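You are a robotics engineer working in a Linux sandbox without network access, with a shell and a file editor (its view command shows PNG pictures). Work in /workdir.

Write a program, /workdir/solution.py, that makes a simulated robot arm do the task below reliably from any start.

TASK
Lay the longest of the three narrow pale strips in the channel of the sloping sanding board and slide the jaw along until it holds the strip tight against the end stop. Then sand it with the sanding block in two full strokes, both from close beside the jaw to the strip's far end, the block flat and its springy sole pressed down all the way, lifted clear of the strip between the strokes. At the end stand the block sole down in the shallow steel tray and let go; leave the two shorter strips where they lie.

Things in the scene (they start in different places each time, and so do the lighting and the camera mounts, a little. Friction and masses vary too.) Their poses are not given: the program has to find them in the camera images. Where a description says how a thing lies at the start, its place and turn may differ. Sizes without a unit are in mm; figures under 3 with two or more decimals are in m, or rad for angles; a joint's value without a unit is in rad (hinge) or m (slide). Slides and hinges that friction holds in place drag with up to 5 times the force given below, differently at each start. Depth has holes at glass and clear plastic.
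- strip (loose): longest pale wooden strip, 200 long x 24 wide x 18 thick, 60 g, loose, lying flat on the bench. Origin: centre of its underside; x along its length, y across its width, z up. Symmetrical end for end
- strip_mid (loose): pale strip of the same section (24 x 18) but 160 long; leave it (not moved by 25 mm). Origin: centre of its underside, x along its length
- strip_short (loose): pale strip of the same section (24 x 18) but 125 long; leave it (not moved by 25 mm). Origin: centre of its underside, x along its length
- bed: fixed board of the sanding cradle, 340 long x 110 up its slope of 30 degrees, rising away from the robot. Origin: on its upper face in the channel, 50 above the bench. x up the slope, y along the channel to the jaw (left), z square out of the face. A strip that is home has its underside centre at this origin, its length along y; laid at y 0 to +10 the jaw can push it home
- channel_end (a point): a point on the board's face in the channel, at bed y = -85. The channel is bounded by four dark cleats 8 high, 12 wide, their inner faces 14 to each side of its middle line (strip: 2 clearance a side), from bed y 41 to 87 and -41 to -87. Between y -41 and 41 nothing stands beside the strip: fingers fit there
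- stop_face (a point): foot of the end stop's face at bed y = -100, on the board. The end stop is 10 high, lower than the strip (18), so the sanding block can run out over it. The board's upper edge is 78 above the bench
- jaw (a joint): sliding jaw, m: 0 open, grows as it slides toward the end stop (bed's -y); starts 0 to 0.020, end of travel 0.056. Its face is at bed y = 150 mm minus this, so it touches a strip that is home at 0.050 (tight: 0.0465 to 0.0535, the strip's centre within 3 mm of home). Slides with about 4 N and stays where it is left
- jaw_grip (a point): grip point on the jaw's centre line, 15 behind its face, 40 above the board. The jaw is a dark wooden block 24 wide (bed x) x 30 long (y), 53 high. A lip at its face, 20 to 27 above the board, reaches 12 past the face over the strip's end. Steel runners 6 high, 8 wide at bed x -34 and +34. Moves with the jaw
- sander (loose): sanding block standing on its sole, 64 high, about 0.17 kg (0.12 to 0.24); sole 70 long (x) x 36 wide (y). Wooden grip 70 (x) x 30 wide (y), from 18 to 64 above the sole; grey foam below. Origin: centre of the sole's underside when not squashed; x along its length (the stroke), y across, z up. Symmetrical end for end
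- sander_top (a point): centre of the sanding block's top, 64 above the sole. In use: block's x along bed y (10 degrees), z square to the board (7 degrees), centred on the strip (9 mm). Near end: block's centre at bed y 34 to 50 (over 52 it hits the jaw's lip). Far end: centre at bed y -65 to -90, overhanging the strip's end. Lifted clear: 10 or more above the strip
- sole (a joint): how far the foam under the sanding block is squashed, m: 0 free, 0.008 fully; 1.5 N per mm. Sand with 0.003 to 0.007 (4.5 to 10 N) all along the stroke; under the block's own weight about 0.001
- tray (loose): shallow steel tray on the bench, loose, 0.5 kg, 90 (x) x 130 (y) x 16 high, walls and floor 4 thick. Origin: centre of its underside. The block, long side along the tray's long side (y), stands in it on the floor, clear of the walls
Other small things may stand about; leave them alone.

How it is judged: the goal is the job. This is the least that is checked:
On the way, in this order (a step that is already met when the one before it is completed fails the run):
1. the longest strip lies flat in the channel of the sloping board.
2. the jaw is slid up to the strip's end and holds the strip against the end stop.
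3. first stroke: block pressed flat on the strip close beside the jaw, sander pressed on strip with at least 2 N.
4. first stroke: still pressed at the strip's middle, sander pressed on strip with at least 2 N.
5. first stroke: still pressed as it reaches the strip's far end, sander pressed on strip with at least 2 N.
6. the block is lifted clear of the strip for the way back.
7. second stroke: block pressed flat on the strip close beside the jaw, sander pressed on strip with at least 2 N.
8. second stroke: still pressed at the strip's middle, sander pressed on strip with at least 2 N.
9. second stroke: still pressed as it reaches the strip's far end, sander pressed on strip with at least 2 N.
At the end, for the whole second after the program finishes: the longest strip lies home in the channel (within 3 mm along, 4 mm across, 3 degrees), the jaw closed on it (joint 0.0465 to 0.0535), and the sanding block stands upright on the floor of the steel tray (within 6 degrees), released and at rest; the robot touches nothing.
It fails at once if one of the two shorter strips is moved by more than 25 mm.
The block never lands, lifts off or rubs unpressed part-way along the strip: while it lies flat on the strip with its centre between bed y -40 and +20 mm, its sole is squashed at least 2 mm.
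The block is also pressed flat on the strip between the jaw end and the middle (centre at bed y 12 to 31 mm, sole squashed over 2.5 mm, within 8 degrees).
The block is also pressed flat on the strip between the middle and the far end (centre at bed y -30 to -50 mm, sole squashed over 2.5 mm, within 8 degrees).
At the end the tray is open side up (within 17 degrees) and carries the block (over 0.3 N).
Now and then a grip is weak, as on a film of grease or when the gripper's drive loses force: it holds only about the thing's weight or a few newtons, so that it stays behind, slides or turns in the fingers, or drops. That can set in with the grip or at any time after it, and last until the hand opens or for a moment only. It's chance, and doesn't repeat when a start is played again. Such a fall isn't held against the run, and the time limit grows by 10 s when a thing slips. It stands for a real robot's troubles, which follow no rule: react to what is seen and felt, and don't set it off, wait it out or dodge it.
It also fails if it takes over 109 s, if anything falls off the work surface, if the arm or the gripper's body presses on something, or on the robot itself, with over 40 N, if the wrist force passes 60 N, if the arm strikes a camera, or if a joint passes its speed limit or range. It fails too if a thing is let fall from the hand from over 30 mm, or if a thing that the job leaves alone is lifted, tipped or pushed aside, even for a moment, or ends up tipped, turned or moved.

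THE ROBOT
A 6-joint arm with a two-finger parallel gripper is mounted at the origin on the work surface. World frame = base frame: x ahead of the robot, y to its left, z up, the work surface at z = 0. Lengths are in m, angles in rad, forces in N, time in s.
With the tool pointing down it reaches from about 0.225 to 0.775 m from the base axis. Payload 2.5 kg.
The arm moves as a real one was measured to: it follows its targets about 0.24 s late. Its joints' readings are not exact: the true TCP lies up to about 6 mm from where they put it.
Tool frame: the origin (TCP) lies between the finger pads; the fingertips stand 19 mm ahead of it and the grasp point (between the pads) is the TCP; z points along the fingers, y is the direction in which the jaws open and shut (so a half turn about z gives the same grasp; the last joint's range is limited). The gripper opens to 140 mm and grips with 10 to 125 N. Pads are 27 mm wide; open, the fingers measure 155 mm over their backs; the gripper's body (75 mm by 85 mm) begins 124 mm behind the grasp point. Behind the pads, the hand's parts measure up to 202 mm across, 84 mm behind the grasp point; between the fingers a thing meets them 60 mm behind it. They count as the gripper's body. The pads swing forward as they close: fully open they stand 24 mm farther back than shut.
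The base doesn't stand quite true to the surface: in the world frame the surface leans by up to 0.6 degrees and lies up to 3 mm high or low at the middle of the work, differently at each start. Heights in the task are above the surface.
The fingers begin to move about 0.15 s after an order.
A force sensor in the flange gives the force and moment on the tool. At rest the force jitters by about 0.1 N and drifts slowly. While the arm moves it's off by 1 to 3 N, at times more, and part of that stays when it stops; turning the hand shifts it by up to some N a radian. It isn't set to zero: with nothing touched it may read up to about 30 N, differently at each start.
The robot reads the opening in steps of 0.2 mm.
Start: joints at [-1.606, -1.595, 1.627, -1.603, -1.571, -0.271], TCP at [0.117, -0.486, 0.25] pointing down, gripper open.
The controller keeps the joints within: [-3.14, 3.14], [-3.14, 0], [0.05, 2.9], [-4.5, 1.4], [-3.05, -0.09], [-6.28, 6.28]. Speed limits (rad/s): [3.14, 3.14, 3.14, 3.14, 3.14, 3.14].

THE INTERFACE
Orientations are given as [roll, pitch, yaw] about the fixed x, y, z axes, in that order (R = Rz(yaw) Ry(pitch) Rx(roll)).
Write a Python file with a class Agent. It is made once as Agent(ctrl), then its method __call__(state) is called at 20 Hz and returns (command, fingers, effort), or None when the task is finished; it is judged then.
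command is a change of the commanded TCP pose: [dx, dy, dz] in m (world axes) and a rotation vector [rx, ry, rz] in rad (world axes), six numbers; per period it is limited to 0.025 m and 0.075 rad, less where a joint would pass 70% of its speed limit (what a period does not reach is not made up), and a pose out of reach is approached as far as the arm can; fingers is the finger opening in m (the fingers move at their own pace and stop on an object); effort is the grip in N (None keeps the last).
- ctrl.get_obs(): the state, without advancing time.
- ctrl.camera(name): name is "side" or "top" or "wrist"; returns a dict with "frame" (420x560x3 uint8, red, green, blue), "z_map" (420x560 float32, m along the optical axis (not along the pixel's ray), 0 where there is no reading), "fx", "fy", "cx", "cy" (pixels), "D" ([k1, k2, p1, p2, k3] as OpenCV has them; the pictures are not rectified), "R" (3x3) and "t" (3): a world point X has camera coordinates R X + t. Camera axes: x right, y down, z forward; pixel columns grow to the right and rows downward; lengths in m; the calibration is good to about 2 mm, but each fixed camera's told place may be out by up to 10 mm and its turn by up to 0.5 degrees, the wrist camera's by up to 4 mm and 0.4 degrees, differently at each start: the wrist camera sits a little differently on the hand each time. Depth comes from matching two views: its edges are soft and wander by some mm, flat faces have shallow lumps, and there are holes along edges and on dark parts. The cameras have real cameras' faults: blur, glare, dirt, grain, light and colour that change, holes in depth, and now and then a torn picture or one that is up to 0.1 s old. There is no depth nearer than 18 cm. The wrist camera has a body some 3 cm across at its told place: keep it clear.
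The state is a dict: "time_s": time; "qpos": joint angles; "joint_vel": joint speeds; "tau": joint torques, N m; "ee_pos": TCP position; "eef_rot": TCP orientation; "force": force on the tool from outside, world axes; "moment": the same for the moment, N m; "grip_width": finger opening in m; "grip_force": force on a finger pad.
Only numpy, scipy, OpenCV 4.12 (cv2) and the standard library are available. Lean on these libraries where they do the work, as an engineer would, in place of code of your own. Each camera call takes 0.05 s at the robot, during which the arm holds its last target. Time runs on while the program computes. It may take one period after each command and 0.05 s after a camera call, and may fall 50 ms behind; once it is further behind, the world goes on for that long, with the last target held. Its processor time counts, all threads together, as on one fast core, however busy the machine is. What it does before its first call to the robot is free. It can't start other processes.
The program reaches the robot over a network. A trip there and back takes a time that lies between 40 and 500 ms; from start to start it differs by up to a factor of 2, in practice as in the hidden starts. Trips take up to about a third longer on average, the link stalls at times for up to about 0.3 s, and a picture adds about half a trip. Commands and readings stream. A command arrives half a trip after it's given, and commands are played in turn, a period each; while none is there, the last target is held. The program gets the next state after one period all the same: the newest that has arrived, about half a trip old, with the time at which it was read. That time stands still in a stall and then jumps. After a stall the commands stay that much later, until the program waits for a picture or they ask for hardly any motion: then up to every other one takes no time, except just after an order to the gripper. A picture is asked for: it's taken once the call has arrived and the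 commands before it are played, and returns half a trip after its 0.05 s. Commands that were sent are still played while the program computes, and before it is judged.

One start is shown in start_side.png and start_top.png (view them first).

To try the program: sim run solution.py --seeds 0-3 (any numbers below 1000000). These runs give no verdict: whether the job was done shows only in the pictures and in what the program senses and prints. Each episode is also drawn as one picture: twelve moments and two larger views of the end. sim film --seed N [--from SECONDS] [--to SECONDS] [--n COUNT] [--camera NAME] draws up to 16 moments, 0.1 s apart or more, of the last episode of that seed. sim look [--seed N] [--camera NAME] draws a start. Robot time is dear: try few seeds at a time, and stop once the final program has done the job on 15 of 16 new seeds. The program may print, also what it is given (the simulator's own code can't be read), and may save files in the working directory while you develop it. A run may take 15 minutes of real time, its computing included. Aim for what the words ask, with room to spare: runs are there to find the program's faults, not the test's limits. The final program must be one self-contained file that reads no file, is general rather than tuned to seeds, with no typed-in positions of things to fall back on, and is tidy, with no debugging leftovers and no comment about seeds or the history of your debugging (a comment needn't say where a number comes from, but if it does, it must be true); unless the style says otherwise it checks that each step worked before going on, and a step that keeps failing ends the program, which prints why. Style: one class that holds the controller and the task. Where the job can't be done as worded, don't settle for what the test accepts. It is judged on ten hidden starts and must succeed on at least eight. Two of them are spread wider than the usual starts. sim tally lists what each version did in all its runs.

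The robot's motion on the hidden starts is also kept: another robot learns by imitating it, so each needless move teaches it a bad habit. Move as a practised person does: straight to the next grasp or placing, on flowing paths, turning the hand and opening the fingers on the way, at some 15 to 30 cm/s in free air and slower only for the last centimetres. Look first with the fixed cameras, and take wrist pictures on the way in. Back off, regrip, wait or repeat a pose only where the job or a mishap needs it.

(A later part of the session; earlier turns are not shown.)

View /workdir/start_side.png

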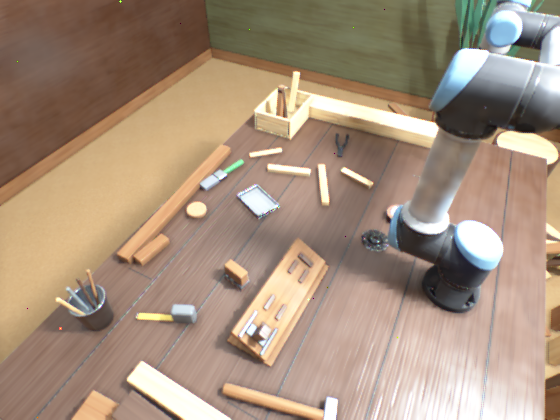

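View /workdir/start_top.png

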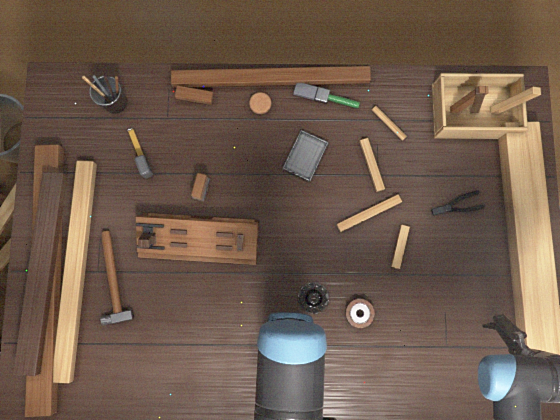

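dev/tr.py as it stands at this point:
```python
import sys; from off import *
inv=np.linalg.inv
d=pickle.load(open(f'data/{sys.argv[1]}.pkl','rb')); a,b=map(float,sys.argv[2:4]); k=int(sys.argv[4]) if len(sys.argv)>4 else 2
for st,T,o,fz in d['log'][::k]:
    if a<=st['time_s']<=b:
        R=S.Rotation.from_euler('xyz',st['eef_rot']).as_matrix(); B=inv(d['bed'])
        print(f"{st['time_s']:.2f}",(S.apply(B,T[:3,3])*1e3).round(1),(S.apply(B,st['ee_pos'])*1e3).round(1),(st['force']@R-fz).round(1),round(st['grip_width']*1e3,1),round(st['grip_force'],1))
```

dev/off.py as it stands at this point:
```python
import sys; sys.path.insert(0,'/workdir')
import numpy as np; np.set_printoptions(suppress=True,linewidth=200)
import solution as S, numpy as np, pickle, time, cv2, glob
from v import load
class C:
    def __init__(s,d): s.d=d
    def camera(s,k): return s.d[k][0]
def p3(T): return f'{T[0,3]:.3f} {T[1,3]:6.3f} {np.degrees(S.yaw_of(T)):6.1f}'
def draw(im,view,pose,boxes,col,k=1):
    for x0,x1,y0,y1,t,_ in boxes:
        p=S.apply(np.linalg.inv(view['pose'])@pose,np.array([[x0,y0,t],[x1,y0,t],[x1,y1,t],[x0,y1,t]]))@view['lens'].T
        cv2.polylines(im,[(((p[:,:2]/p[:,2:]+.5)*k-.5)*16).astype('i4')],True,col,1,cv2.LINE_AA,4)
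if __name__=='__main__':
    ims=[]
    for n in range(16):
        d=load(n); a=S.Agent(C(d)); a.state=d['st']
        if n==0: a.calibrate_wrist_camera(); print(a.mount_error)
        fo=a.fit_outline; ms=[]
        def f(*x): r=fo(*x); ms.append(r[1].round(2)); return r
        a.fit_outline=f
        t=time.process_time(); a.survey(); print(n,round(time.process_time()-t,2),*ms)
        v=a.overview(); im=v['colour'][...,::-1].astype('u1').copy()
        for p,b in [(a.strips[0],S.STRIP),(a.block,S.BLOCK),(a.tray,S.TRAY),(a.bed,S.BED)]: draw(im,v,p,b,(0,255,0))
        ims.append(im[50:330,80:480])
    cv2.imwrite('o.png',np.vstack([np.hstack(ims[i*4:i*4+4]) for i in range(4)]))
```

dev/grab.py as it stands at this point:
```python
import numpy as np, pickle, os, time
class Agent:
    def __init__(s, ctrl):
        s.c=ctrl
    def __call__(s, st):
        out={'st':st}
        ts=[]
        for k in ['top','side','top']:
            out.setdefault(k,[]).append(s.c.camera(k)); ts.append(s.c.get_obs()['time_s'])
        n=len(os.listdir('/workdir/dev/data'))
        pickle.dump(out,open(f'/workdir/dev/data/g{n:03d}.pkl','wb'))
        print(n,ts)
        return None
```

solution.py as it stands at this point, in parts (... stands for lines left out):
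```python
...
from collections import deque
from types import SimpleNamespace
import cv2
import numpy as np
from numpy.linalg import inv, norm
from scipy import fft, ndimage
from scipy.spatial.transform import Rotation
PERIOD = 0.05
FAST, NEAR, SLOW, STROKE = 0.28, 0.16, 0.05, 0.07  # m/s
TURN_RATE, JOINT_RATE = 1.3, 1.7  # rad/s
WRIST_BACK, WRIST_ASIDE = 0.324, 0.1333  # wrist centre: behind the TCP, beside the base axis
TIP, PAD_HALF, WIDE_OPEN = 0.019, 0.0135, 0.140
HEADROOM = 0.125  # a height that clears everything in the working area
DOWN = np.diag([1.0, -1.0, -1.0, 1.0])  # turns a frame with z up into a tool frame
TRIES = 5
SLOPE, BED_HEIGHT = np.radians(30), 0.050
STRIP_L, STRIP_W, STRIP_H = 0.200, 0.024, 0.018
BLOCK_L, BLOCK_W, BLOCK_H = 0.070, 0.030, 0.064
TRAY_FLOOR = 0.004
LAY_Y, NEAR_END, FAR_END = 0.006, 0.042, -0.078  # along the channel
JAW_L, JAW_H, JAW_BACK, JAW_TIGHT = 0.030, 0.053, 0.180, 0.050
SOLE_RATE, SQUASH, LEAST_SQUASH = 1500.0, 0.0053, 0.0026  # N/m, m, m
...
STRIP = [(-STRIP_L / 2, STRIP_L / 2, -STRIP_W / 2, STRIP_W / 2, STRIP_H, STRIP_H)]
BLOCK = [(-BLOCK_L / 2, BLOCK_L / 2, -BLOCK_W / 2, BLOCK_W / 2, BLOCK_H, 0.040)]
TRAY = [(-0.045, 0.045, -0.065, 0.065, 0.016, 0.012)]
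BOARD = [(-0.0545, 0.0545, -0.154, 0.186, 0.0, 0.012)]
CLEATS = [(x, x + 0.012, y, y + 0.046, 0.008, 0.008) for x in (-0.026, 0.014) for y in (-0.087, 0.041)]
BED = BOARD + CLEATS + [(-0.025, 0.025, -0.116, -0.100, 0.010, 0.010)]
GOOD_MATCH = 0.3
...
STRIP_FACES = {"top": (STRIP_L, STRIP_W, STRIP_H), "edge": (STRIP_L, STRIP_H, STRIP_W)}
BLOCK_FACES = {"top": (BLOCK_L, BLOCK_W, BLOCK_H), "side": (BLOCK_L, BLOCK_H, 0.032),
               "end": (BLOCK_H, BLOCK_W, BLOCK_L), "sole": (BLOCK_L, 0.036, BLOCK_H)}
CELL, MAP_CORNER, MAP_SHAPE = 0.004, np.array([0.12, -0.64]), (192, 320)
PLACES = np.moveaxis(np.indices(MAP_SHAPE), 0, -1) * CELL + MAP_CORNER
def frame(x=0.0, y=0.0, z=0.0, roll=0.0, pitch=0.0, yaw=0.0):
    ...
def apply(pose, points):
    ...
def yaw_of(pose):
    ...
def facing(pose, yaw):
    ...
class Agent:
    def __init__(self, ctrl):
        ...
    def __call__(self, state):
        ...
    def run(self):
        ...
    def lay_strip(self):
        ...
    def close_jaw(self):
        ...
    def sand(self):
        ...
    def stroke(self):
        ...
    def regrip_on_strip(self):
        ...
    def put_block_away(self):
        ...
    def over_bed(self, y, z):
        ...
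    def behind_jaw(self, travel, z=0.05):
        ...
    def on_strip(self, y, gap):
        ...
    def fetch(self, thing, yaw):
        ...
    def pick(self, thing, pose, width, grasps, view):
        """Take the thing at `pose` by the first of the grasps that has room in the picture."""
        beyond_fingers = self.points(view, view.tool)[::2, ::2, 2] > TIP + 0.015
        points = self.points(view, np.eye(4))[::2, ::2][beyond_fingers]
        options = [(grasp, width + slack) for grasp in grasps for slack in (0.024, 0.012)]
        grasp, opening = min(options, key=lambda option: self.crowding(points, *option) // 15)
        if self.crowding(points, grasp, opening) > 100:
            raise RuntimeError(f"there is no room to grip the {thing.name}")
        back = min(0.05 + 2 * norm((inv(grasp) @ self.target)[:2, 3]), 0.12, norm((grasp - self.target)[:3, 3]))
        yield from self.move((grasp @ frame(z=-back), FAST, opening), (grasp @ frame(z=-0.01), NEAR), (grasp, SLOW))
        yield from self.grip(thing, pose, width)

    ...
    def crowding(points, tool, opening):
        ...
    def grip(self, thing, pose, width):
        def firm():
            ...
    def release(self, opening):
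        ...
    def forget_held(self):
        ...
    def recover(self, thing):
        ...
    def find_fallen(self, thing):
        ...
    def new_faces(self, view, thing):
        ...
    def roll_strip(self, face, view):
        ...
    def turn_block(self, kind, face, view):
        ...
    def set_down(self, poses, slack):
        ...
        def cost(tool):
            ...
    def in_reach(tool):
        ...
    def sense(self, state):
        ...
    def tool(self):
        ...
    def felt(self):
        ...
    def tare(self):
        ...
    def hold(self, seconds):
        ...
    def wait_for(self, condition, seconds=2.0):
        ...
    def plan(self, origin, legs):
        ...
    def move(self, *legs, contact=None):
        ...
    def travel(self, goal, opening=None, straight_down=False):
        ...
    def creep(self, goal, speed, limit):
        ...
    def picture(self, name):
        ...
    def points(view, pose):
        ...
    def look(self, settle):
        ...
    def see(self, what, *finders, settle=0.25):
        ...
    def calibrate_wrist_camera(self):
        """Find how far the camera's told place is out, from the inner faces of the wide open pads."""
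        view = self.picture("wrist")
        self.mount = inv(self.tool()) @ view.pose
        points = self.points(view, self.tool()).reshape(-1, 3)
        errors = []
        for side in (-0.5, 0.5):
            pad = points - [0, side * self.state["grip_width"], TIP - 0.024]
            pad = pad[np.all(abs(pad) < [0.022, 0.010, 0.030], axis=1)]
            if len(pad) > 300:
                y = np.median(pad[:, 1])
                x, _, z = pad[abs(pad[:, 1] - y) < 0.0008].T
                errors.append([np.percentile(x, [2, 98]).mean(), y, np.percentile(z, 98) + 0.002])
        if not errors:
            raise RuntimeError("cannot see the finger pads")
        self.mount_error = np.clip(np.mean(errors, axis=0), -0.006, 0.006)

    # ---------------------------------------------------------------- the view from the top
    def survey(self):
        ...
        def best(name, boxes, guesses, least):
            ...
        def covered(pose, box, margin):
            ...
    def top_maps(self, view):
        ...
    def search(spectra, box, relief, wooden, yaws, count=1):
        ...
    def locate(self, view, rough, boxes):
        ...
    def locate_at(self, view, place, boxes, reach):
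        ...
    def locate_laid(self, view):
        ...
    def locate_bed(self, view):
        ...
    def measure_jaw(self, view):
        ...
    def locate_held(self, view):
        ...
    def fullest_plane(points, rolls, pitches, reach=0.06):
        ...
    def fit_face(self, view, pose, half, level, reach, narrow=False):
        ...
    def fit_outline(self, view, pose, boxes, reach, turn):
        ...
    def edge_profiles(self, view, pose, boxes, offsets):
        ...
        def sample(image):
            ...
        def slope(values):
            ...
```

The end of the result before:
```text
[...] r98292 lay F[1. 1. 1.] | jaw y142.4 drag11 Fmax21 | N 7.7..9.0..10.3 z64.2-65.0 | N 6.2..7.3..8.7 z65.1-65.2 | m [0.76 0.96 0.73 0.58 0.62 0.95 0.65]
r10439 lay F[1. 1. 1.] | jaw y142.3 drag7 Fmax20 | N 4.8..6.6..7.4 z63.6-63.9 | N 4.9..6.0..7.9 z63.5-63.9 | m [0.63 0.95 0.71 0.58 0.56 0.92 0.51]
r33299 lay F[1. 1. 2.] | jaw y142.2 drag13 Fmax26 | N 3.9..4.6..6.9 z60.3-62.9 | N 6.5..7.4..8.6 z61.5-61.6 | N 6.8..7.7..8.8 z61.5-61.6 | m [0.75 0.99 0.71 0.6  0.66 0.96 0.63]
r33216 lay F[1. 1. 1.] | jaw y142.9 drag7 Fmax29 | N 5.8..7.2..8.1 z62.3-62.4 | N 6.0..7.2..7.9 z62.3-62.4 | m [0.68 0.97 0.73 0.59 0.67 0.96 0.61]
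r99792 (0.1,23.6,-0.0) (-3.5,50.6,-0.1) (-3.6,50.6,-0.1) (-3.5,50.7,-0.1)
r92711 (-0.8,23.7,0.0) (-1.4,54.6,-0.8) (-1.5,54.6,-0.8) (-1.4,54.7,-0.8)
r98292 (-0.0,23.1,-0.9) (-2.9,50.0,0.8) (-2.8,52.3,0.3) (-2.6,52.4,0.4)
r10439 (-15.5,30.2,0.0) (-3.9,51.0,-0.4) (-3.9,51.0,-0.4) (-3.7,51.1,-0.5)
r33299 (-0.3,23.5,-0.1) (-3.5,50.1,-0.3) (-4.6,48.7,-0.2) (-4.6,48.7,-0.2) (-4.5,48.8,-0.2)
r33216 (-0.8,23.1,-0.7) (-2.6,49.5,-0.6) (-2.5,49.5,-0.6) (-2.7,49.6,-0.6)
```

```bash
cd /workdir/dev; python3 tr.py r33299 25 30.5; cat > cr.py <<'E'
import sys; from off import *
inv=np.linalg.inv
for key in sys.argv[1:]:
    d=pickle.load(open(f'data/{key}.pkl','rb')); s=key
    for f in d['fits']:
        if f[6]==.03 and f[5][0][4] in(.018,.064):
            n,shot,_=d['shots'][f[0]]; a=S.Agent(C({n:[shot]})); v=a.picture(n); v.pose=f[1]; v.tool=f[3]
            th=a.strip if f[5][0][4]==.018 else a.block; p=f[-1][0]; p=S.frame(*p[:3,3],yaw=S.yaw_of(p))
            pts=a.points(v,np.eye(4))[::2,::2][a.points(v,v.tool)[::2,::2,2]>S.TIP+.015]
            g=p@S.frame(0,0,th.grip)@S.DOWN; c=[a.crowding(pts,g,th.width+k) for k in(.024,.012)]; s+=f' {th.name} {c}'
            if c[0]>5:
                q=S.apply(inv(g),pts); o=th.width+.024; q=q[(abs(q[:,0])<.05)&(abs(q[:,1])>o/2-.002)&(abs(q[:,1])<o/2+.05)&(q[:,2]<.0195)]
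                k=[i for i in range(len(q)) if a.crowding(q[i:i+1],np.eye(4),o)]; print((q[k][::3]*1e3).round(0).tolist())
    print(s)
E
python3 cr.py r10439 r92711 r82361 r99792 r98292 r33299 r33216 r11708 r16976 r45846 r5509 r41518 r16590 r29871
```

```text
25.04 [-0.  40.5 88.2] [ -0.3  41.9 101.1] [-0.1  0.3  0.1] 29.1 29.5
25.13 [-0.  39.4 79.2] [ -0.3  41.9 100.9] [-0.1 -0.1  0.1] 29.1 29.5
25.23 [-0.  38.6 72.4] [ -0.3  42.  100.8] [-0.4 -0.3  0.1] 29.1 29.5
25.32 [-0.  38.3 68.6] [-0.2 41.8 99.6] [ 0.1 -0.1  0.6] 29.1 29.5
25.44 [-0.  38.2 67.4] [-0.2 41.5 96.1] [ 0.1 -0.1 -0.3] 29.1 29.5
25.53 [-0.  38.2 66.3] [-0.1 40.9 91.1] [-0.7  0.   0.4] 29.1 29.5
25.62 [-0.  38.2 65.2] [-0.2 40.1 84.7] [ 0.1 -0.5  0.4] 29.1 29.5
25.74 [-0.  38.2 64.1] [-0.2 39.3 77.2] [-0.   0.1 -0.3] 29.1 29.4
25.84 [-0.  38.2 63.4] [-0.3 38.7 72.5] [0.9 0.7 0.9] 29.1 29.4
25.93 [-0.  38.2 62.9] [-0.3 38.4 69.7] [ 0.7 -0.7 -0.8] 29.1 29.4
26.01 [-0.  38.2 62.7] [-0.3 38.3 68.1] [0.9 0.3 0.4] 29.1 29.5
26.14 [-0.  38.2 62.7] [-0.3 38.3 66.1] [ 0.4  1.1 -3.6] 29.1 29.8
26.23 [-0.  37.7 62.7] [-0.2 38.3 65.2] [ 0.9  1.3 -5.2] 29.1 29.9
26.34 [-0.  35.2 62.7] [-0.2 38.3 64.1] [ 0.4  0.5 -4.6] 29.1 30.6
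26.44 [-0.  30.7 62.7] [-0.2 38.3 63.4] [ 0.3  0.8 -5.5] 29.1 31.1
26.54 [-0.  24.2 62.4] [-0.2 38.3 63.1] [ 0.3  0.7 -4.6] 29.1 31.4
26.63 [-0.  17.2 62.1] [-0.2 38.3 62.9] [-0.2  1.1 -5.2] 29.1 31.6
26.73 [-0.  10.2 62.1] [-0.2 37.9 62.8] [-1.7  0.2 -5. ] 29.1 31.8
26.84 [-0.   3.2 61.9] [-0.  35.8 62.9] [-1.3 -0.5 -5. ] 29.1 31.8
26.94 [-0.  -3.8 61.7] [ 0.  32.6 62.8] [-1.5  0.2 -4.6] 29.1 31.8
27.04 [ -0.  -10.8  61.4] [ 0.  28.1 62.7] [-2.2  0.4 -3.9] 29.1 31.9
27.12 [ -0.  -17.8  61.2] [ 0.1 23.9 62.5] [-2.1  0.4 -4.5] 29.1 32.1
27.22 [ -0.  -24.8  61.2] [ 0.1 17.6 62.3] [-2.6  0.2 -5. ] 29.1 32.3
27.33 [ -0.  -31.7  61. ] [ 0.1  9.8 62.1] [-1.  -0.5 -4.2] 29.1 32.4
27.43 [ -0.  -38.7  60.7] [ 0.1  3.  61.9] [-1.8  0.6 -4.3] 29.1 32.5
27.53 [ -0.  -45.7  60.6] [ 0.1 -4.  61.7] [-1.8  0.4 -4.4] 29.1 32.7
27.62 [ -0.  -52.7  60.3] [  0.1 -10.4  61.5] [-1.9  0.2 -4.4] 29.1 32.9
27.73 [ -0.  -59.7  60.2] [  0.1 -18.   61.4] [-1.5  0.5 -4.2] 28.7 48.7
27.83 [ -0.  -66.7  60.2] [  0.1 -24.9  61.2] [-2.5  0.7 -5.1] 28.7 48.7
27.93 [ -0.  -73.4  60.2] [  0.2 -31.9  61. ] [-1.4  0.2 -5. ] 28.7 48.7
28.04 [ -0.  -78.2  60. ] [  0.2 -39.5  60.8] [-1.9 -1.  -5.8] 28.7 48.7
28.12 [ -0. -81.  60.] [  0.2 -44.7  60.7] [-1.5 -1.3 -5.3] 28.7 48.7
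28.24 [ -0.  -81.8  60.1] [  0.2 -53.5  60.5] [-1.9 -1.5 -5.8] 28.7 48.8
28.33 [ -0.  -81.8  60.1] [  0.2 -59.9  60.4] [-1.7 -1.6 -6. ] 28.7 48.8
28.43 [ -0.  -81.8  60.1] [  0.2 -66.6  60.3] [-3.3  0.5 -6.5] 28.7 48.9
28.53 [ -0.  -81.8  60.1] [  0.3 -72.3  60.2] [-2.7  0.7 -7. ] 28.7 48.9
28.64 [ -0.  -81.8  60.1] [  0.2 -76.8  60.2] [-2.5  0.1 -5.6] 28.7 46.0
28.74 [ -0.  -81.8  60.1] [  0.2 -79.2  60.2] [-2.3 -0.3 -7. ] 28.7 45.8
28.83 [ -0.  -81.8  60.1] [  0.1 -80.4  60.2] [-3.   0.1 -6.5] 28.7 45.8
28.93 [ -0.  -81.8  60.1] [  0.1 -81.   60.2] [-1.3 -1.2 -1.8] 31.0 0.0
29.04 [ -0.  -81.2  61. ] [ -0.1 -81.5  60.1] [-0.8 -0.4 -2.6] 42.0 0.3
29.14 [ -0.  -80.1  62.7] [ -0.1 -81.6  60.1] [-1.3  0.3 -2.3] 42.0 0.4
29.24 [  0.  -79.   64.4] [ -0.1 -81.6  60.1] [-1.1 -0.1 -2.3] 42.0 0.3
29.33 [  0.  -78.2  65.8] [ -0.1 -81.6  60.1] [-1.  -0.  -2.3] 42.0 0.3
29.44 [  0. -78.  66.] [ -0.1 -81.6  60.3] [-0.7  0.1 -2. ] 42.0 0.3
29.54 [  0. -78.  66.] [ -0.2 -81.2  60.9] [ 0.1 -0.1 -0.3] 42.0 0.4
29.63 [  0. -78.  66.] [ -0.3 -80.6  61.9] [ 0.5  0.1 -0.4] 42.0 0.5
29.74 [  0. -78.  66.] [ -0.2 -79.6  63.4] [ 0.2 -0.5 -0.4] 42.0 0.5
29.83 [  0. -78.  66.] [ -0.2 -78.9  64.5] [ 0.6  0.  -0.8] 42.0 0.5
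29.94 [  0. -78.  66.] [ -0.2 -78.4  65.3] [ 0.7  0.4 -0.9] 42.0 0.5
30.03 [  0. -78.  66.] [ -0.3 -78.2  65.6] [-0.4  1.4 -1.1] 32.2 0.6
30.12 [  0.  -78.   69.4] [ -0.1 -78.1  65.8] [ 1.2  0.9 -1.8] 29.1 28.8
30.13 [  0.  -78.   77.4] [ -0.1 -78.1  65.8] [ 1.   0.5 -2.1] 29.1 28.8
30.34 [  0.  -72.   86.2] [ -0.2 -78.1  65.9] [ 1.   0.7 -1.5] 29.1 28.8
30.43 [  0.  -58.   93.4] [ -0.2 -78.1  65.9] [ 1.3  1.4 -1.8] 29.1 28.8
[[-2.0, -33.0, -71.0], [-1.0, 34.0, -68.0], [1.0, 27.0, -87.0], [-4.0, -35.0, -87.0], [-4.0, 39.0, -84.0], [-25.0, -26.0, -78.0]]
r10439 strip [np.int64(16), np.int64(16)] block [np.int64(5), np.int64(3)]
[[-9.0, -28.0, 16.0], [-16.0, -33.0, 16.0], [-19.0, 47.0, -67.0], [-24.0, 48.0, -85.0]]
[[3.0, -43.0, -38.0], [-0.0, -44.0, -51.0]]
r92711 strip [np.int64(14), np.int64(10)] block [np.int64(6), np.int64(3)]
[[-3.0, -24.0, -37.0], [-9.0, -33.0, -27.0], [-22.0, 40.0, -58.0]]
[[2.0, 38.0, -60.0], [-4.0, -38.0, -52.0]]
r82361 strip [np.int64(18), np.int64(20)] block [np.int64(6), np.int64(6)]
r99792 strip [np.int64(2), np.int64(2)] block [np.int64(5), np.int64(2)]
[[-7.0, 38.0, -60.0], [-16.0, 35.0, -70.0], [-20.0, 33.0, -83.0]]
[[13.0, -34.0, -54.0], [-12.0, 33.0, -35.0]]
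r98292 strip [np.int64(9), np.int64(9)] block [np.int64(6), np.int64(5)]
[[24.0, -32.0, -73.0], [20.0, 41.0, -53.0], [-3.0, -31.0, 15.0], [-10.0, -30.0, -2.0], [9.0, -52.0, -80.0], [-15.0, -28.0, -23.0], [-26.0, -28.0, -80.0]]
[[-10.0, -32.0, 6.0], [4.0, 41.0, -60.0], [-6.0, 37.0, -56.0], [-18.0, 38.0, -52.0]]
r33299 strip [np.int64(19), np.int64(9)] block [np.int64(10), np.int64(11)]
[[-3.0, -43.0, -56.0], [-8.0, 31.0, -41.0], [-13.0, 23.0, -54.0], [-26.0, -65.0, -79.0]]
[[6.0, -29.0, -63.0], [-13.0, -29.0, 4.0], [-1.0, 37.0, -58.0], [-14.0, 36.0, -58.0]]
r33216 strip [np.int64(12), np.int64(10)] block [np.int64(10), np.int64(10)]
[[11.0, -36.0, -60.0], [-15.0, 31.0, 12.0], [-12.0, 26.0, -40.0]]
r11708 strip [np.int64(4), np.int64(4)] block [np.int64(8), np.int64(5)]
[[-12.0, -32.0, -16.0], [3.0, 34.0, -75.0], [-5.0, 27.0, -66.0], [-22.0, -28.0, -82.0]]
r16976 strip [np.int64(10), np.int64(8)] block [np.int64(5), np.int64(5)]
[[0.0, -24.0, -79.0], [-12.0, 35.0, -78.0], [-17.0, 36.0, -72.0]]
r45846 strip [np.int64(8), np.int64(8)] block [np.int64(2), np.int64(2)]
[[2.0, 52.0, -78.0], [-23.0, 43.0, -78.0]]
[[-15.0, -35.0, 4.0], [-11.0, 45.0, -55.0], [-19.0, 50.0, -51.0]]
r5509 strip [np.int64(12), np.int64(11)] block [np.int64(8), np.int64(6)]
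[[-4.0, -37.0, -65.0], [-28.0, -32.0, -76.0]]
[[-1.0, -33.0, -59.0], [-3.0, 33.0, -50.0], [-5.0, 39.0, -45.0], [-19.0, -30.0, -61.0]]
r41518 strip [np.int64(6), np.int64(6)] block [np.int64(10), np.int64(10)]
[[-16.0, -23.0, -7.0], [-13.0, 40.0, -54.0], [-11.0, 37.0, -76.0], [-17.0, 38.0, -72.0]]
[[8.0, -35.0, -48.0], [8.0, -30.0, -50.0], [6.0, 43.0, -44.0], [-2.0, -40.0, -54.0], [-15.0, -27.0, -57.0]]
r16590 strip [np.int64(14), np.int64(14)] block [np.int64(13), np.int64(12)]
[[2.0, -28.0, -62.0], [-1.0, -25.0, -49.0], [8.0, 37.0, -87.0], [4.0, -28.0, -87.0], [-10.0, 35.0, -89.0]]
r29871 strip [np.int64(15), np.int64(14)] block [np.int64(3), np.int64(2)]
```

```bash
cd /workdir/dev; cat > prof.py <<'E'
import sys; from off import *
inv=np.linalg.inv
for key in sys.argv[1:]:
    d=pickle.load(open(f'data/{key}.pkl','rb'))
    f=[f for f in d['fits'] if f[-1][1]>5 and f[5][0][4]==.064][0]
    n,shot,_=d['shots'][f[0]]; a=S.Agent(C({n:[shot]})); v=a.picture(n); v.pose=f[1]
    q=a.points(v,f[-1][0]).reshape(-1,3)*1e3; q=q[(abs(q[:,1])<10)&(abs(q[:,0])<50)]
    print(key,'front wall x by height',[ (z,float(np.median(q[(q[:,0]>20)&(abs(q[:,2]-z)<2),0]).round(1))) for z in (60,56,52,46,38,30,22,12)],'rear',np.percentile(q[abs(q[:,2]-64)<3,0],.5).round(1))
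E
python3 prof.py r10439 r92711 r99792 r98292 r33299
```

```text
r10439 front wall x by height [(60, 34.20000076293945), (56, 34.900001525878906), (52, 35.0), (46, 35.0), (38, 35.0), (30, 35.0), (22, 34.400001525878906), (12, 34.20000076293945)] rear -31.7
r92711 front wall x by height [(60, 34.29999923706055), (56, 35.099998474121094), (52, 35.0), (46, 35.099998474121094), (38, 35.0), (30, 34.900001525878906), (22, 34.70000076293945), (12, 34.400001525878906)] rear -31.5
r99792 front wall x by height [(60, 34.20000076293945), (56, 34.900001525878906), (52, 34.900001525878906), (46, 34.79999923706055), (38, 34.599998474121094), (30, 34.599998474121094), (22, 34.29999923706055), (12, 33.79999923706055)] rear -31.5
r98292 front wall x by height [(60, 34.20000076293945), (56, 35.0), (52, 35.0), (46, 34.79999923706055), (38, 34.79999923706055), (30, 34.70000076293945), (22, 34.5), (12, 34.0)] rear -31.4
r33299 front wall x by height [(60, 34.29999923706055), (56, 34.900001525878906), (52, 34.79999923706055), (46, 34.79999923706055), (38, 35.0), (30, 35.0), (22, 34.599998474121094), (12, 34.29999923706055)] rear -30.9
```

```bash
cd /workdir; python3 - <<'E'
s=open('solution.py').read()
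def rep(a,b):
    global s
    assert a in s,a
    s=s.replace(a,b)
rep('''        beyond_fingers = self.points(view, view.tool)[::2, ::2, 2] > TIP + 0.015
        points = self.points(view, np.eye(4))[::2, ::2][beyond_fingers]
''','''        ahead = np.nan_to_num(self.points(view, view.tool)[..., 2])
        # Leave out the fingers and the stray points along edges.
        solid = (ahead > TIP + 0.015) & (ndimage.morphological_gradient(ahead, 3) < 0.008)
        points = self.points(view, np.eye(4))[solid][::4]
''')
rep("-0.006, 0.006)\n\n    # ---","-0.008, 0.008)\n\n    # ---")
open('solution.py','w').write(s)
E
cd dev; sed -i 's/pts=a.points.*/ah=np.nan_to_num(a.points(v,v.tool)[...,2]); pts=a.points(v,np.eye(4))[(ah>S.TIP+.015)\&(S.ndimage.morphological_gradient(ah,3)<.008)][::4]/; s/c=\[a.crowding(pts,g,th.width+k)/c=[int(a.crowding(pts,g,th.width+k))/' cr.py; K="r10439 r92711 r82361 r99792 r98292 r33299 r33216 r11708 r16976 r45846 r5509 r41518 r16590 r29871"; python3 cr.py $K
cat > gz.py <<'E'
import sys; from off import *
for key in sys.argv[1:]:
    d=pickle.load(open(f'data/{key}.pkl','rb')); L=d['log']; a=[m for m in d['marks'] if m[0]=='pick'][0][1]
    z=np.array([l[0]['ee_pos'][2] for l in L[a:a+70]]); F=np.array([l[0]['force'][2] for l in L[a:a+70]]); k=z<z.min()+.002
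    print(key,(F[k].max()-np.median(F[:10])).round(1),end='; ')
E
python3 gz.py $K; mkdir -p data2; sed -i "s/\['top','side','top'\]/['wrist','top']/; s#n=len(os.listdir.*#n=int(abs(out['top'][0]['t']*1e6).sum())%100000#; s#dev/data/g{n:03d}#dev/data2/g{n}#; /print(n,ts)/d" grab.py; cd ..; sim run dev/grab.py --seeds 100-147 | tail -1
```

```bash
cd /workdir/dev; cat > sv.py <<'E'
from off import *
ims=[]; rows=[]
for fn in sorted(glob.glob('data2/*')):
    d=pickle.load(open(fn,'rb')); a=S.Agent(C(d)); a.state=d['st']; a.target=np.eye(4)
    fo=a.fit_outline; ms=[]; vs=[]
    def f(*x): r=fo(*x); ms.append(round(r[1],2)); vs.append(x[0]); return r
    a.fit_outline=f
    try: list(a.survey())
    except RuntimeError as e: print(fn,e,ms); continue
    v=vs[0]; im=v.colour[...,::-1].astype('u1').copy()
    for p,b in [(a.strip.start,S.STRIP),(a.block.start,S.BLOCK),(a.tray,S.TRAY),(a.bed,S.BOARD)]: draw(im,vars(v),p,b,(0,255,0))
    ims.append(im[70:300,100:450]); st=sorted(ms[:4])
    rows.append([st[-1],st[-2],*ms[4:],*a.mount_error*1e3,*a.bed[:2,3],np.degrees(S.yaw_of(a.bed)),*[np.hypot(*p[:2,3]) for p in(a.strip.start,a.block.start,a.tray)]])
rows=np.array(rows); print('strip best, 2nd, block, tray, bed, mount xyz, bed x y yaw, radii'); print(rows.min(0).round(2)); print(np.median(rows,0).round(2)); print(rows.max(0).round(2))
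for k in (0,1): cv2.imwrite(f'o{k}.png',np.vstack([np.hstack(ims[k*24+i*4:k*24+i*4+4]) for i in range(6)]))
E
python3 sv.py
```

View /workdir/dev/o0.png

View /workdir/dev/o1.png

```text
r10439 strip [0, 0] block [0, 0]
r92711 strip [0, 0] block [0, 0]
r82361 strip [0, 0] block [0, 0]
r99792 strip [0, 0] block [0, 0]
r98292 strip [0, 0] block [0, 0]
r33299 strip [0, 0] block [0, 0]
r33216 strip [0, 0] block [0, 0]
r11708 strip [0, 0] block [0, 0]
r16976 strip [0, 0] block [0, 0]
r45846 strip [0, 0] block [0, 0]
r5509 strip [0, 0] block [0, 0]
r41518 strip [0, 0] block [0, 0]
r16590 strip [0, 0] block [0, 0]
r29871 strip [0, 0] block [0, 0]
r10439 10.8; r92711 5.8; r82361 6.6; r99792 6.2; r98292 5.7; r33299 12.7; r33216 6.2; r11708 8.2; r16976 6.2; r45846 8.2; r5509 4.7; r41518 11.5; r16590 6.7; r29871 8.1; 48 run
```

```text
strip best, 2nd, block, tray, bed, mount xyz, bed x y yaw, radii
[ 0.33 -0.06  0.53  0.1   0.46 -3.68 -5.93 -6.88  0.41 -0.   -6.44  0.47  0.55  0.55]
[ 0.57  0.08  0.73  0.29  0.55  0.85 -0.84 -2.44  0.45  0.15 -0.15  0.6   0.66  0.67]
[0.66 0.23 0.89 0.43 0.68 4.78 2.79 2.07 0.57 0.23 7.02 0.71 0.72 0.73]
```

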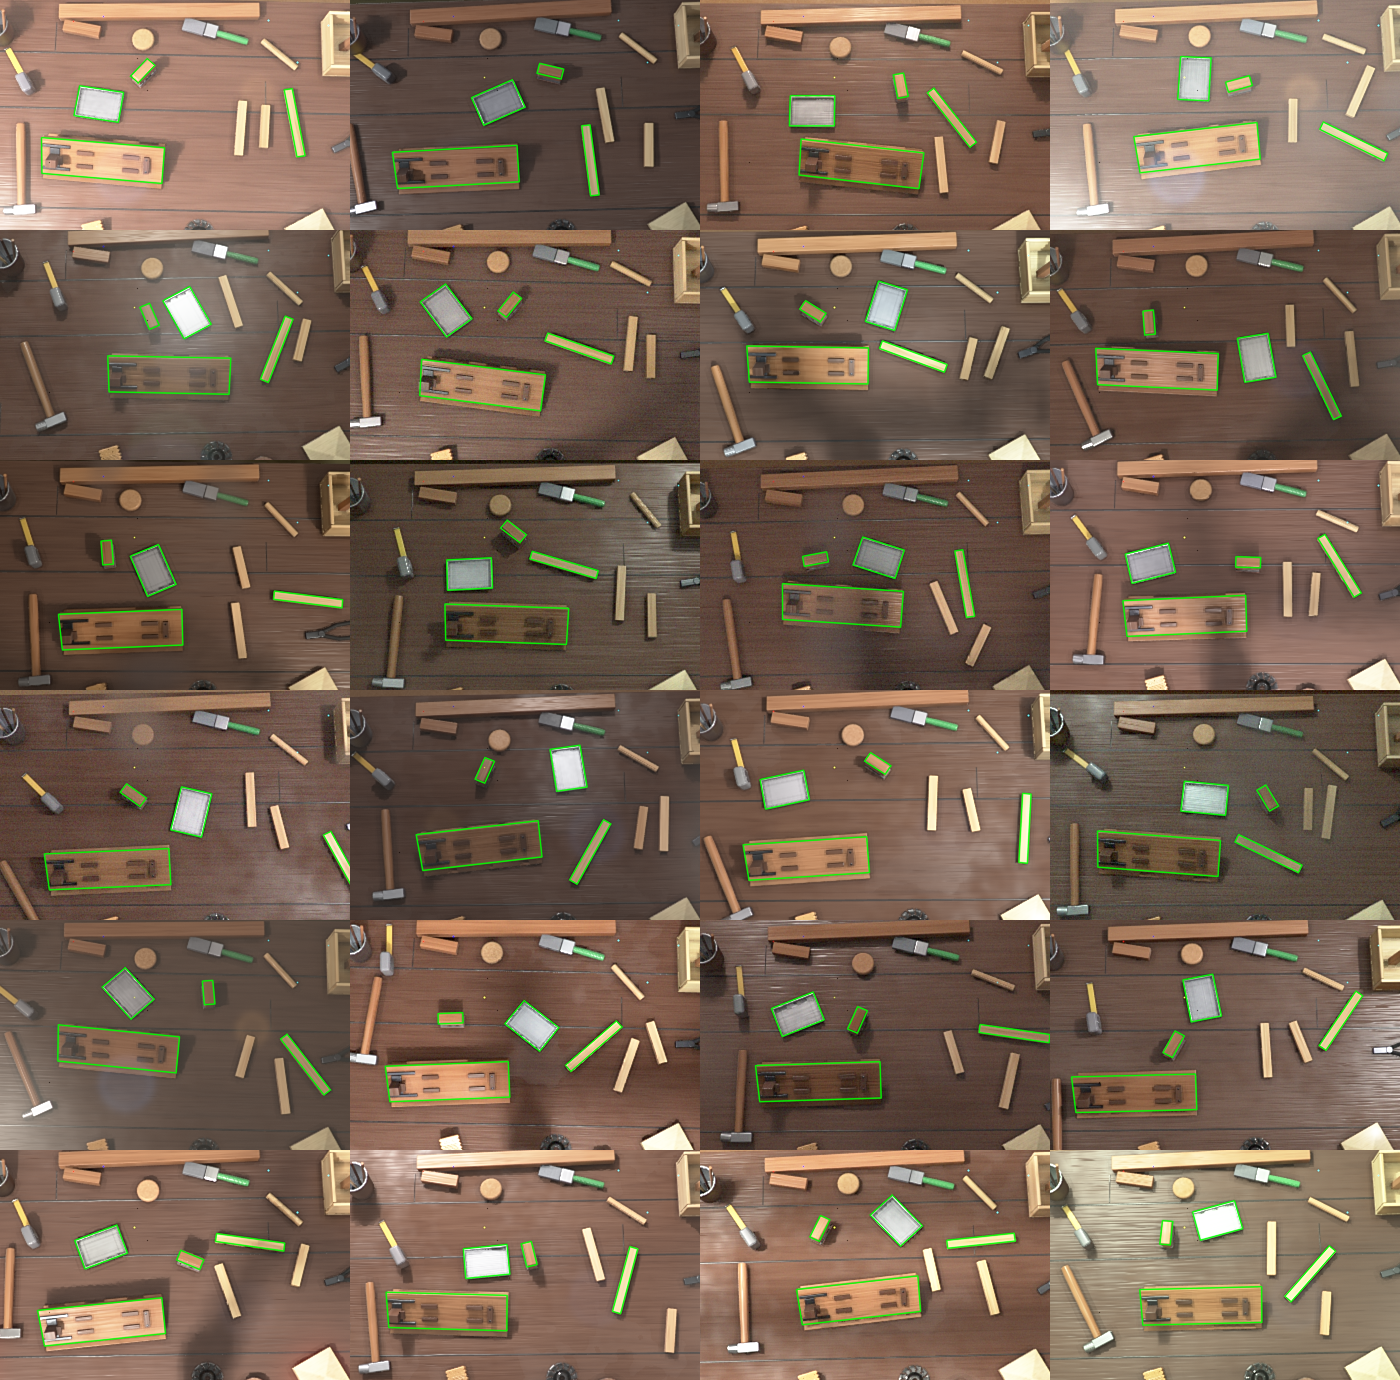

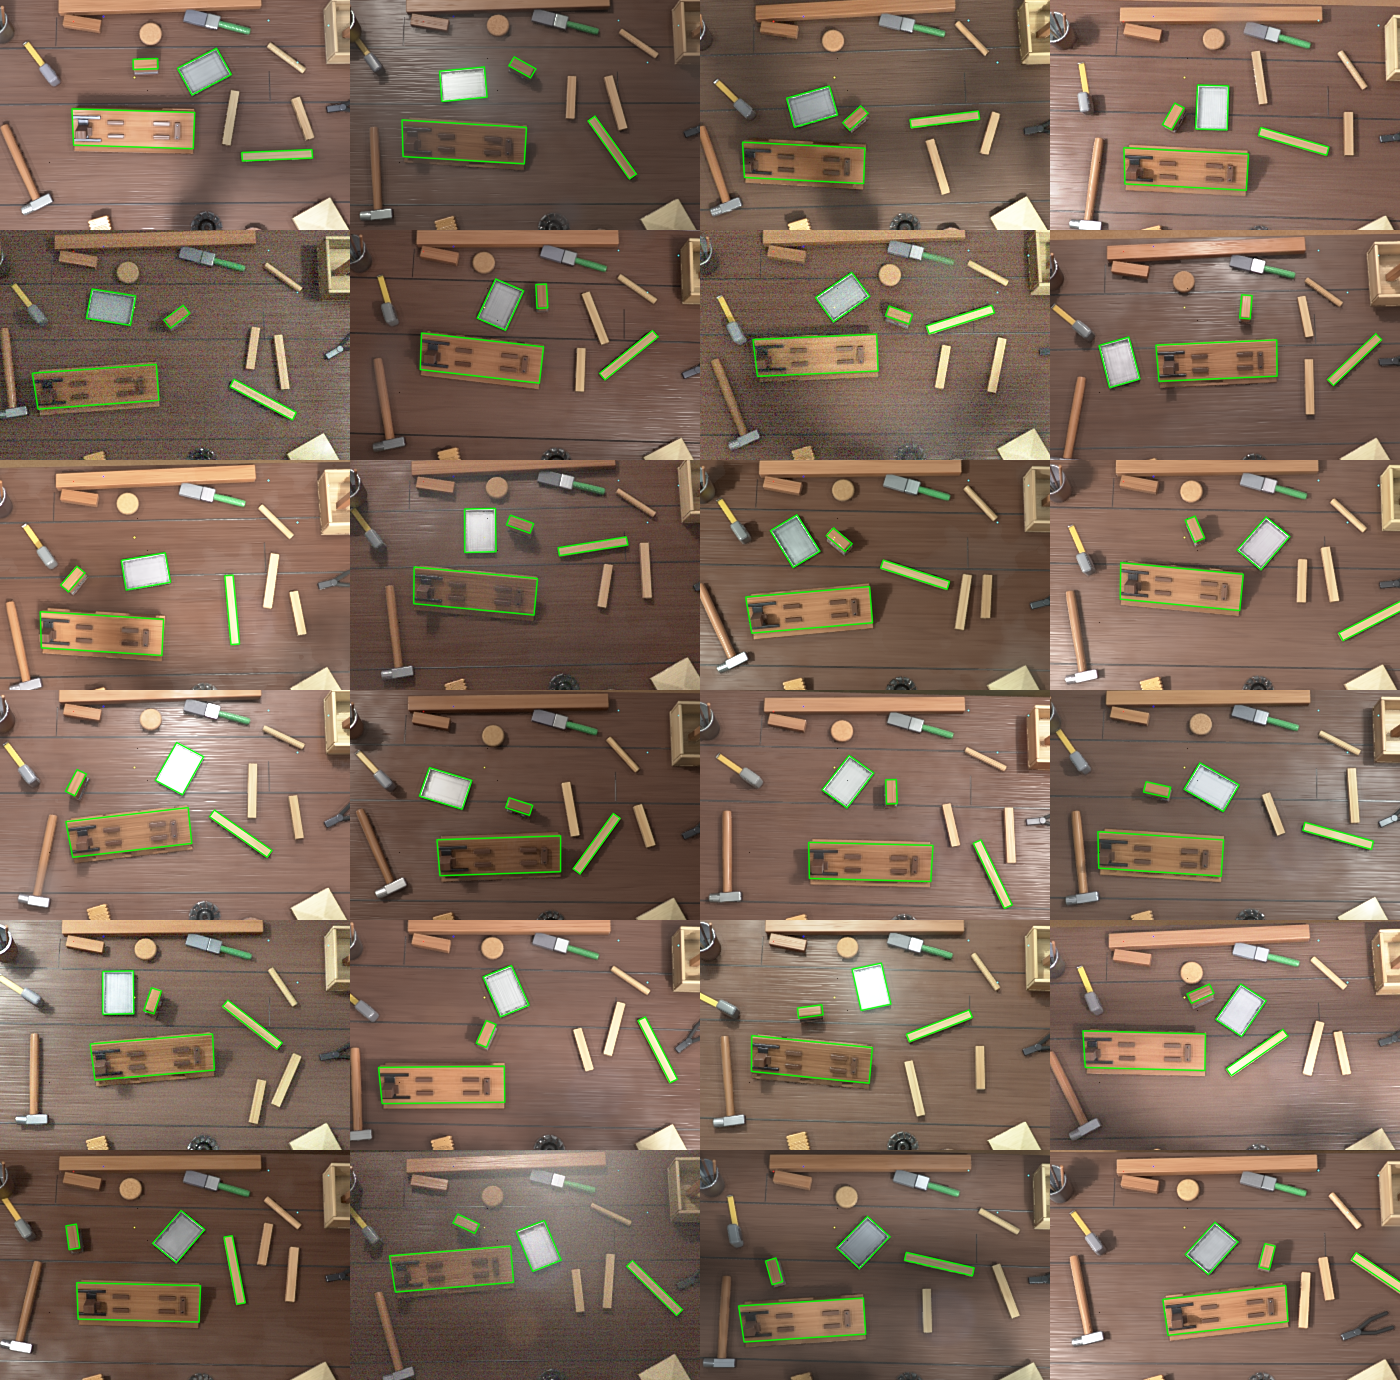

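```bash
cd /workdir/dev; cat > gz2.py <<'E'
import sys; from off import *
for key in sys.argv[1:]:
    d=pickle.load(open(f'data/{key}.pkl','rb')); L=d['log']; a=[m for m in d['marks'] if m[0]=='pick'][0][1]; print(key)
    for l in L[a+22:a+58:2]: print(round(l[0]['time_s'],2),round(l[1][2,3]*1e3,1),round(l[0]['ee_pos'][2]*1e3,1),(l[0]['force']-L[a+3][0]['force']).round(1),round(l[0]['grip_width']*1e3,1),round(l[0]['grip_force'],1))
E
python3 gz2.py r33299 r41518
```

```text
r33299
4.78 26.7 57.1 [ 2.   0.4 -0.6] 35.9 0.0
4.87 26.7 46.2 [ 1.3  1.4 -0.6] 35.9 0.0
4.97 26.7 37.1 [ 0.4  0.7 -0.5] 35.9 0.0
5.08 26.7 32.1 [ 0.9  0.6 -0. ] 35.9 0.0
5.16 26.7 29.6 [ 0.8  0.4 -0. ] 35.9 0.0
5.28 26.7 27.9 [ 0.6  0.2 -0.5] 32.0 0.0
5.36 30.2 27.6 [-0.9  1.8  7.5] 23.4 13.3
5.45 38.4 27.6 [-2.3  3.  10.5] 23.4 13.7
5.58 54.0 27.5 [-2.3  2.9 12.5] 23.4 13.9
5.67 76.4 27.5 [-2.8  3.5 12.7] 23.4 13.9
5.78 102.2 27.7 [0.5 0.5 1.4] 23.4 12.7
5.87 125.3 28.9 [ 0.5 -0.  -1.7] 23.4 12.6
5.97 140.4 34.0 [ 0.5  1.1 -1.9] 23.4 12.6
6.08 147.5 45.5 [ 0.6  1.  -2.6] 23.4 12.6
6.17 148.0 62.2 [ 1.   0.8 -1.1] 23.4 12.6
6.28 148.0 83.2 [ 0.6  1.4 -1.1] 23.4 12.6
6.37 148.0 103.1 [ 0.5  0.9 -0.3] 23.4 12.6
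6.47 148.0 121.9 [ 1.1 -1.2 -0.6] 23.4 12.6
r41518
4.91 25.8 58.1 [ 0.7 -0.2 -0.3] 48.0 0.0
5.02 25.8 45.9 [-0.3 -0.3 -0.1] 48.0 0.0
5.12 25.8 37.4 [ 0.3 -0.6 -0.5] 48.0 0.0
5.22 25.8 31.9 [-0.5 -0.3 -0.3] 48.0 0.0
5.32 25.8 28.8 [-0.5  0.   0.9] 48.0 0.0
5.42 25.8 27.2 [-0.1 -0.2 -0. ] 48.0 0.0
5.52 25.8 26.4 [-0.1  0.2  0.3] 31.8 0.0
5.62 29.3 26.3 [-1.7  1.2  8.7] 23.2 16.1
5.72 37.5 26.3 [-1.8  1.3  9.9] 23.2 16.3
5.82 53.0 26.3 [-2.1  1.8 10.8] 23.2 16.3
5.91 75.5 26.3 [-2.   2.  10.9] 23.2 16.4
6.01 101.3 26.5 [ 0.3  0.4 -0.3] 23.2 15.4
6.09 124.7 28.2 [-0.2  0.6 -1.2] 23.2 15.4
6.22 140.0 36.0 [ 0.5 -0.4 -0. ] 23.2 15.4
6.33 147.3 49.6 [-0.2  0.2 -1.4] 23.2 15.4
6.42 148.0 67.9 [ 0.2 -0.7 -1. ] 23.2 15.4
6.48 148.0 80.4 [ 1.2 -0.7 -0.9] 23.2 15.4
6.61 148.0 107.4 [-0.  -1.7 -0.9] 23.2 15.4
```

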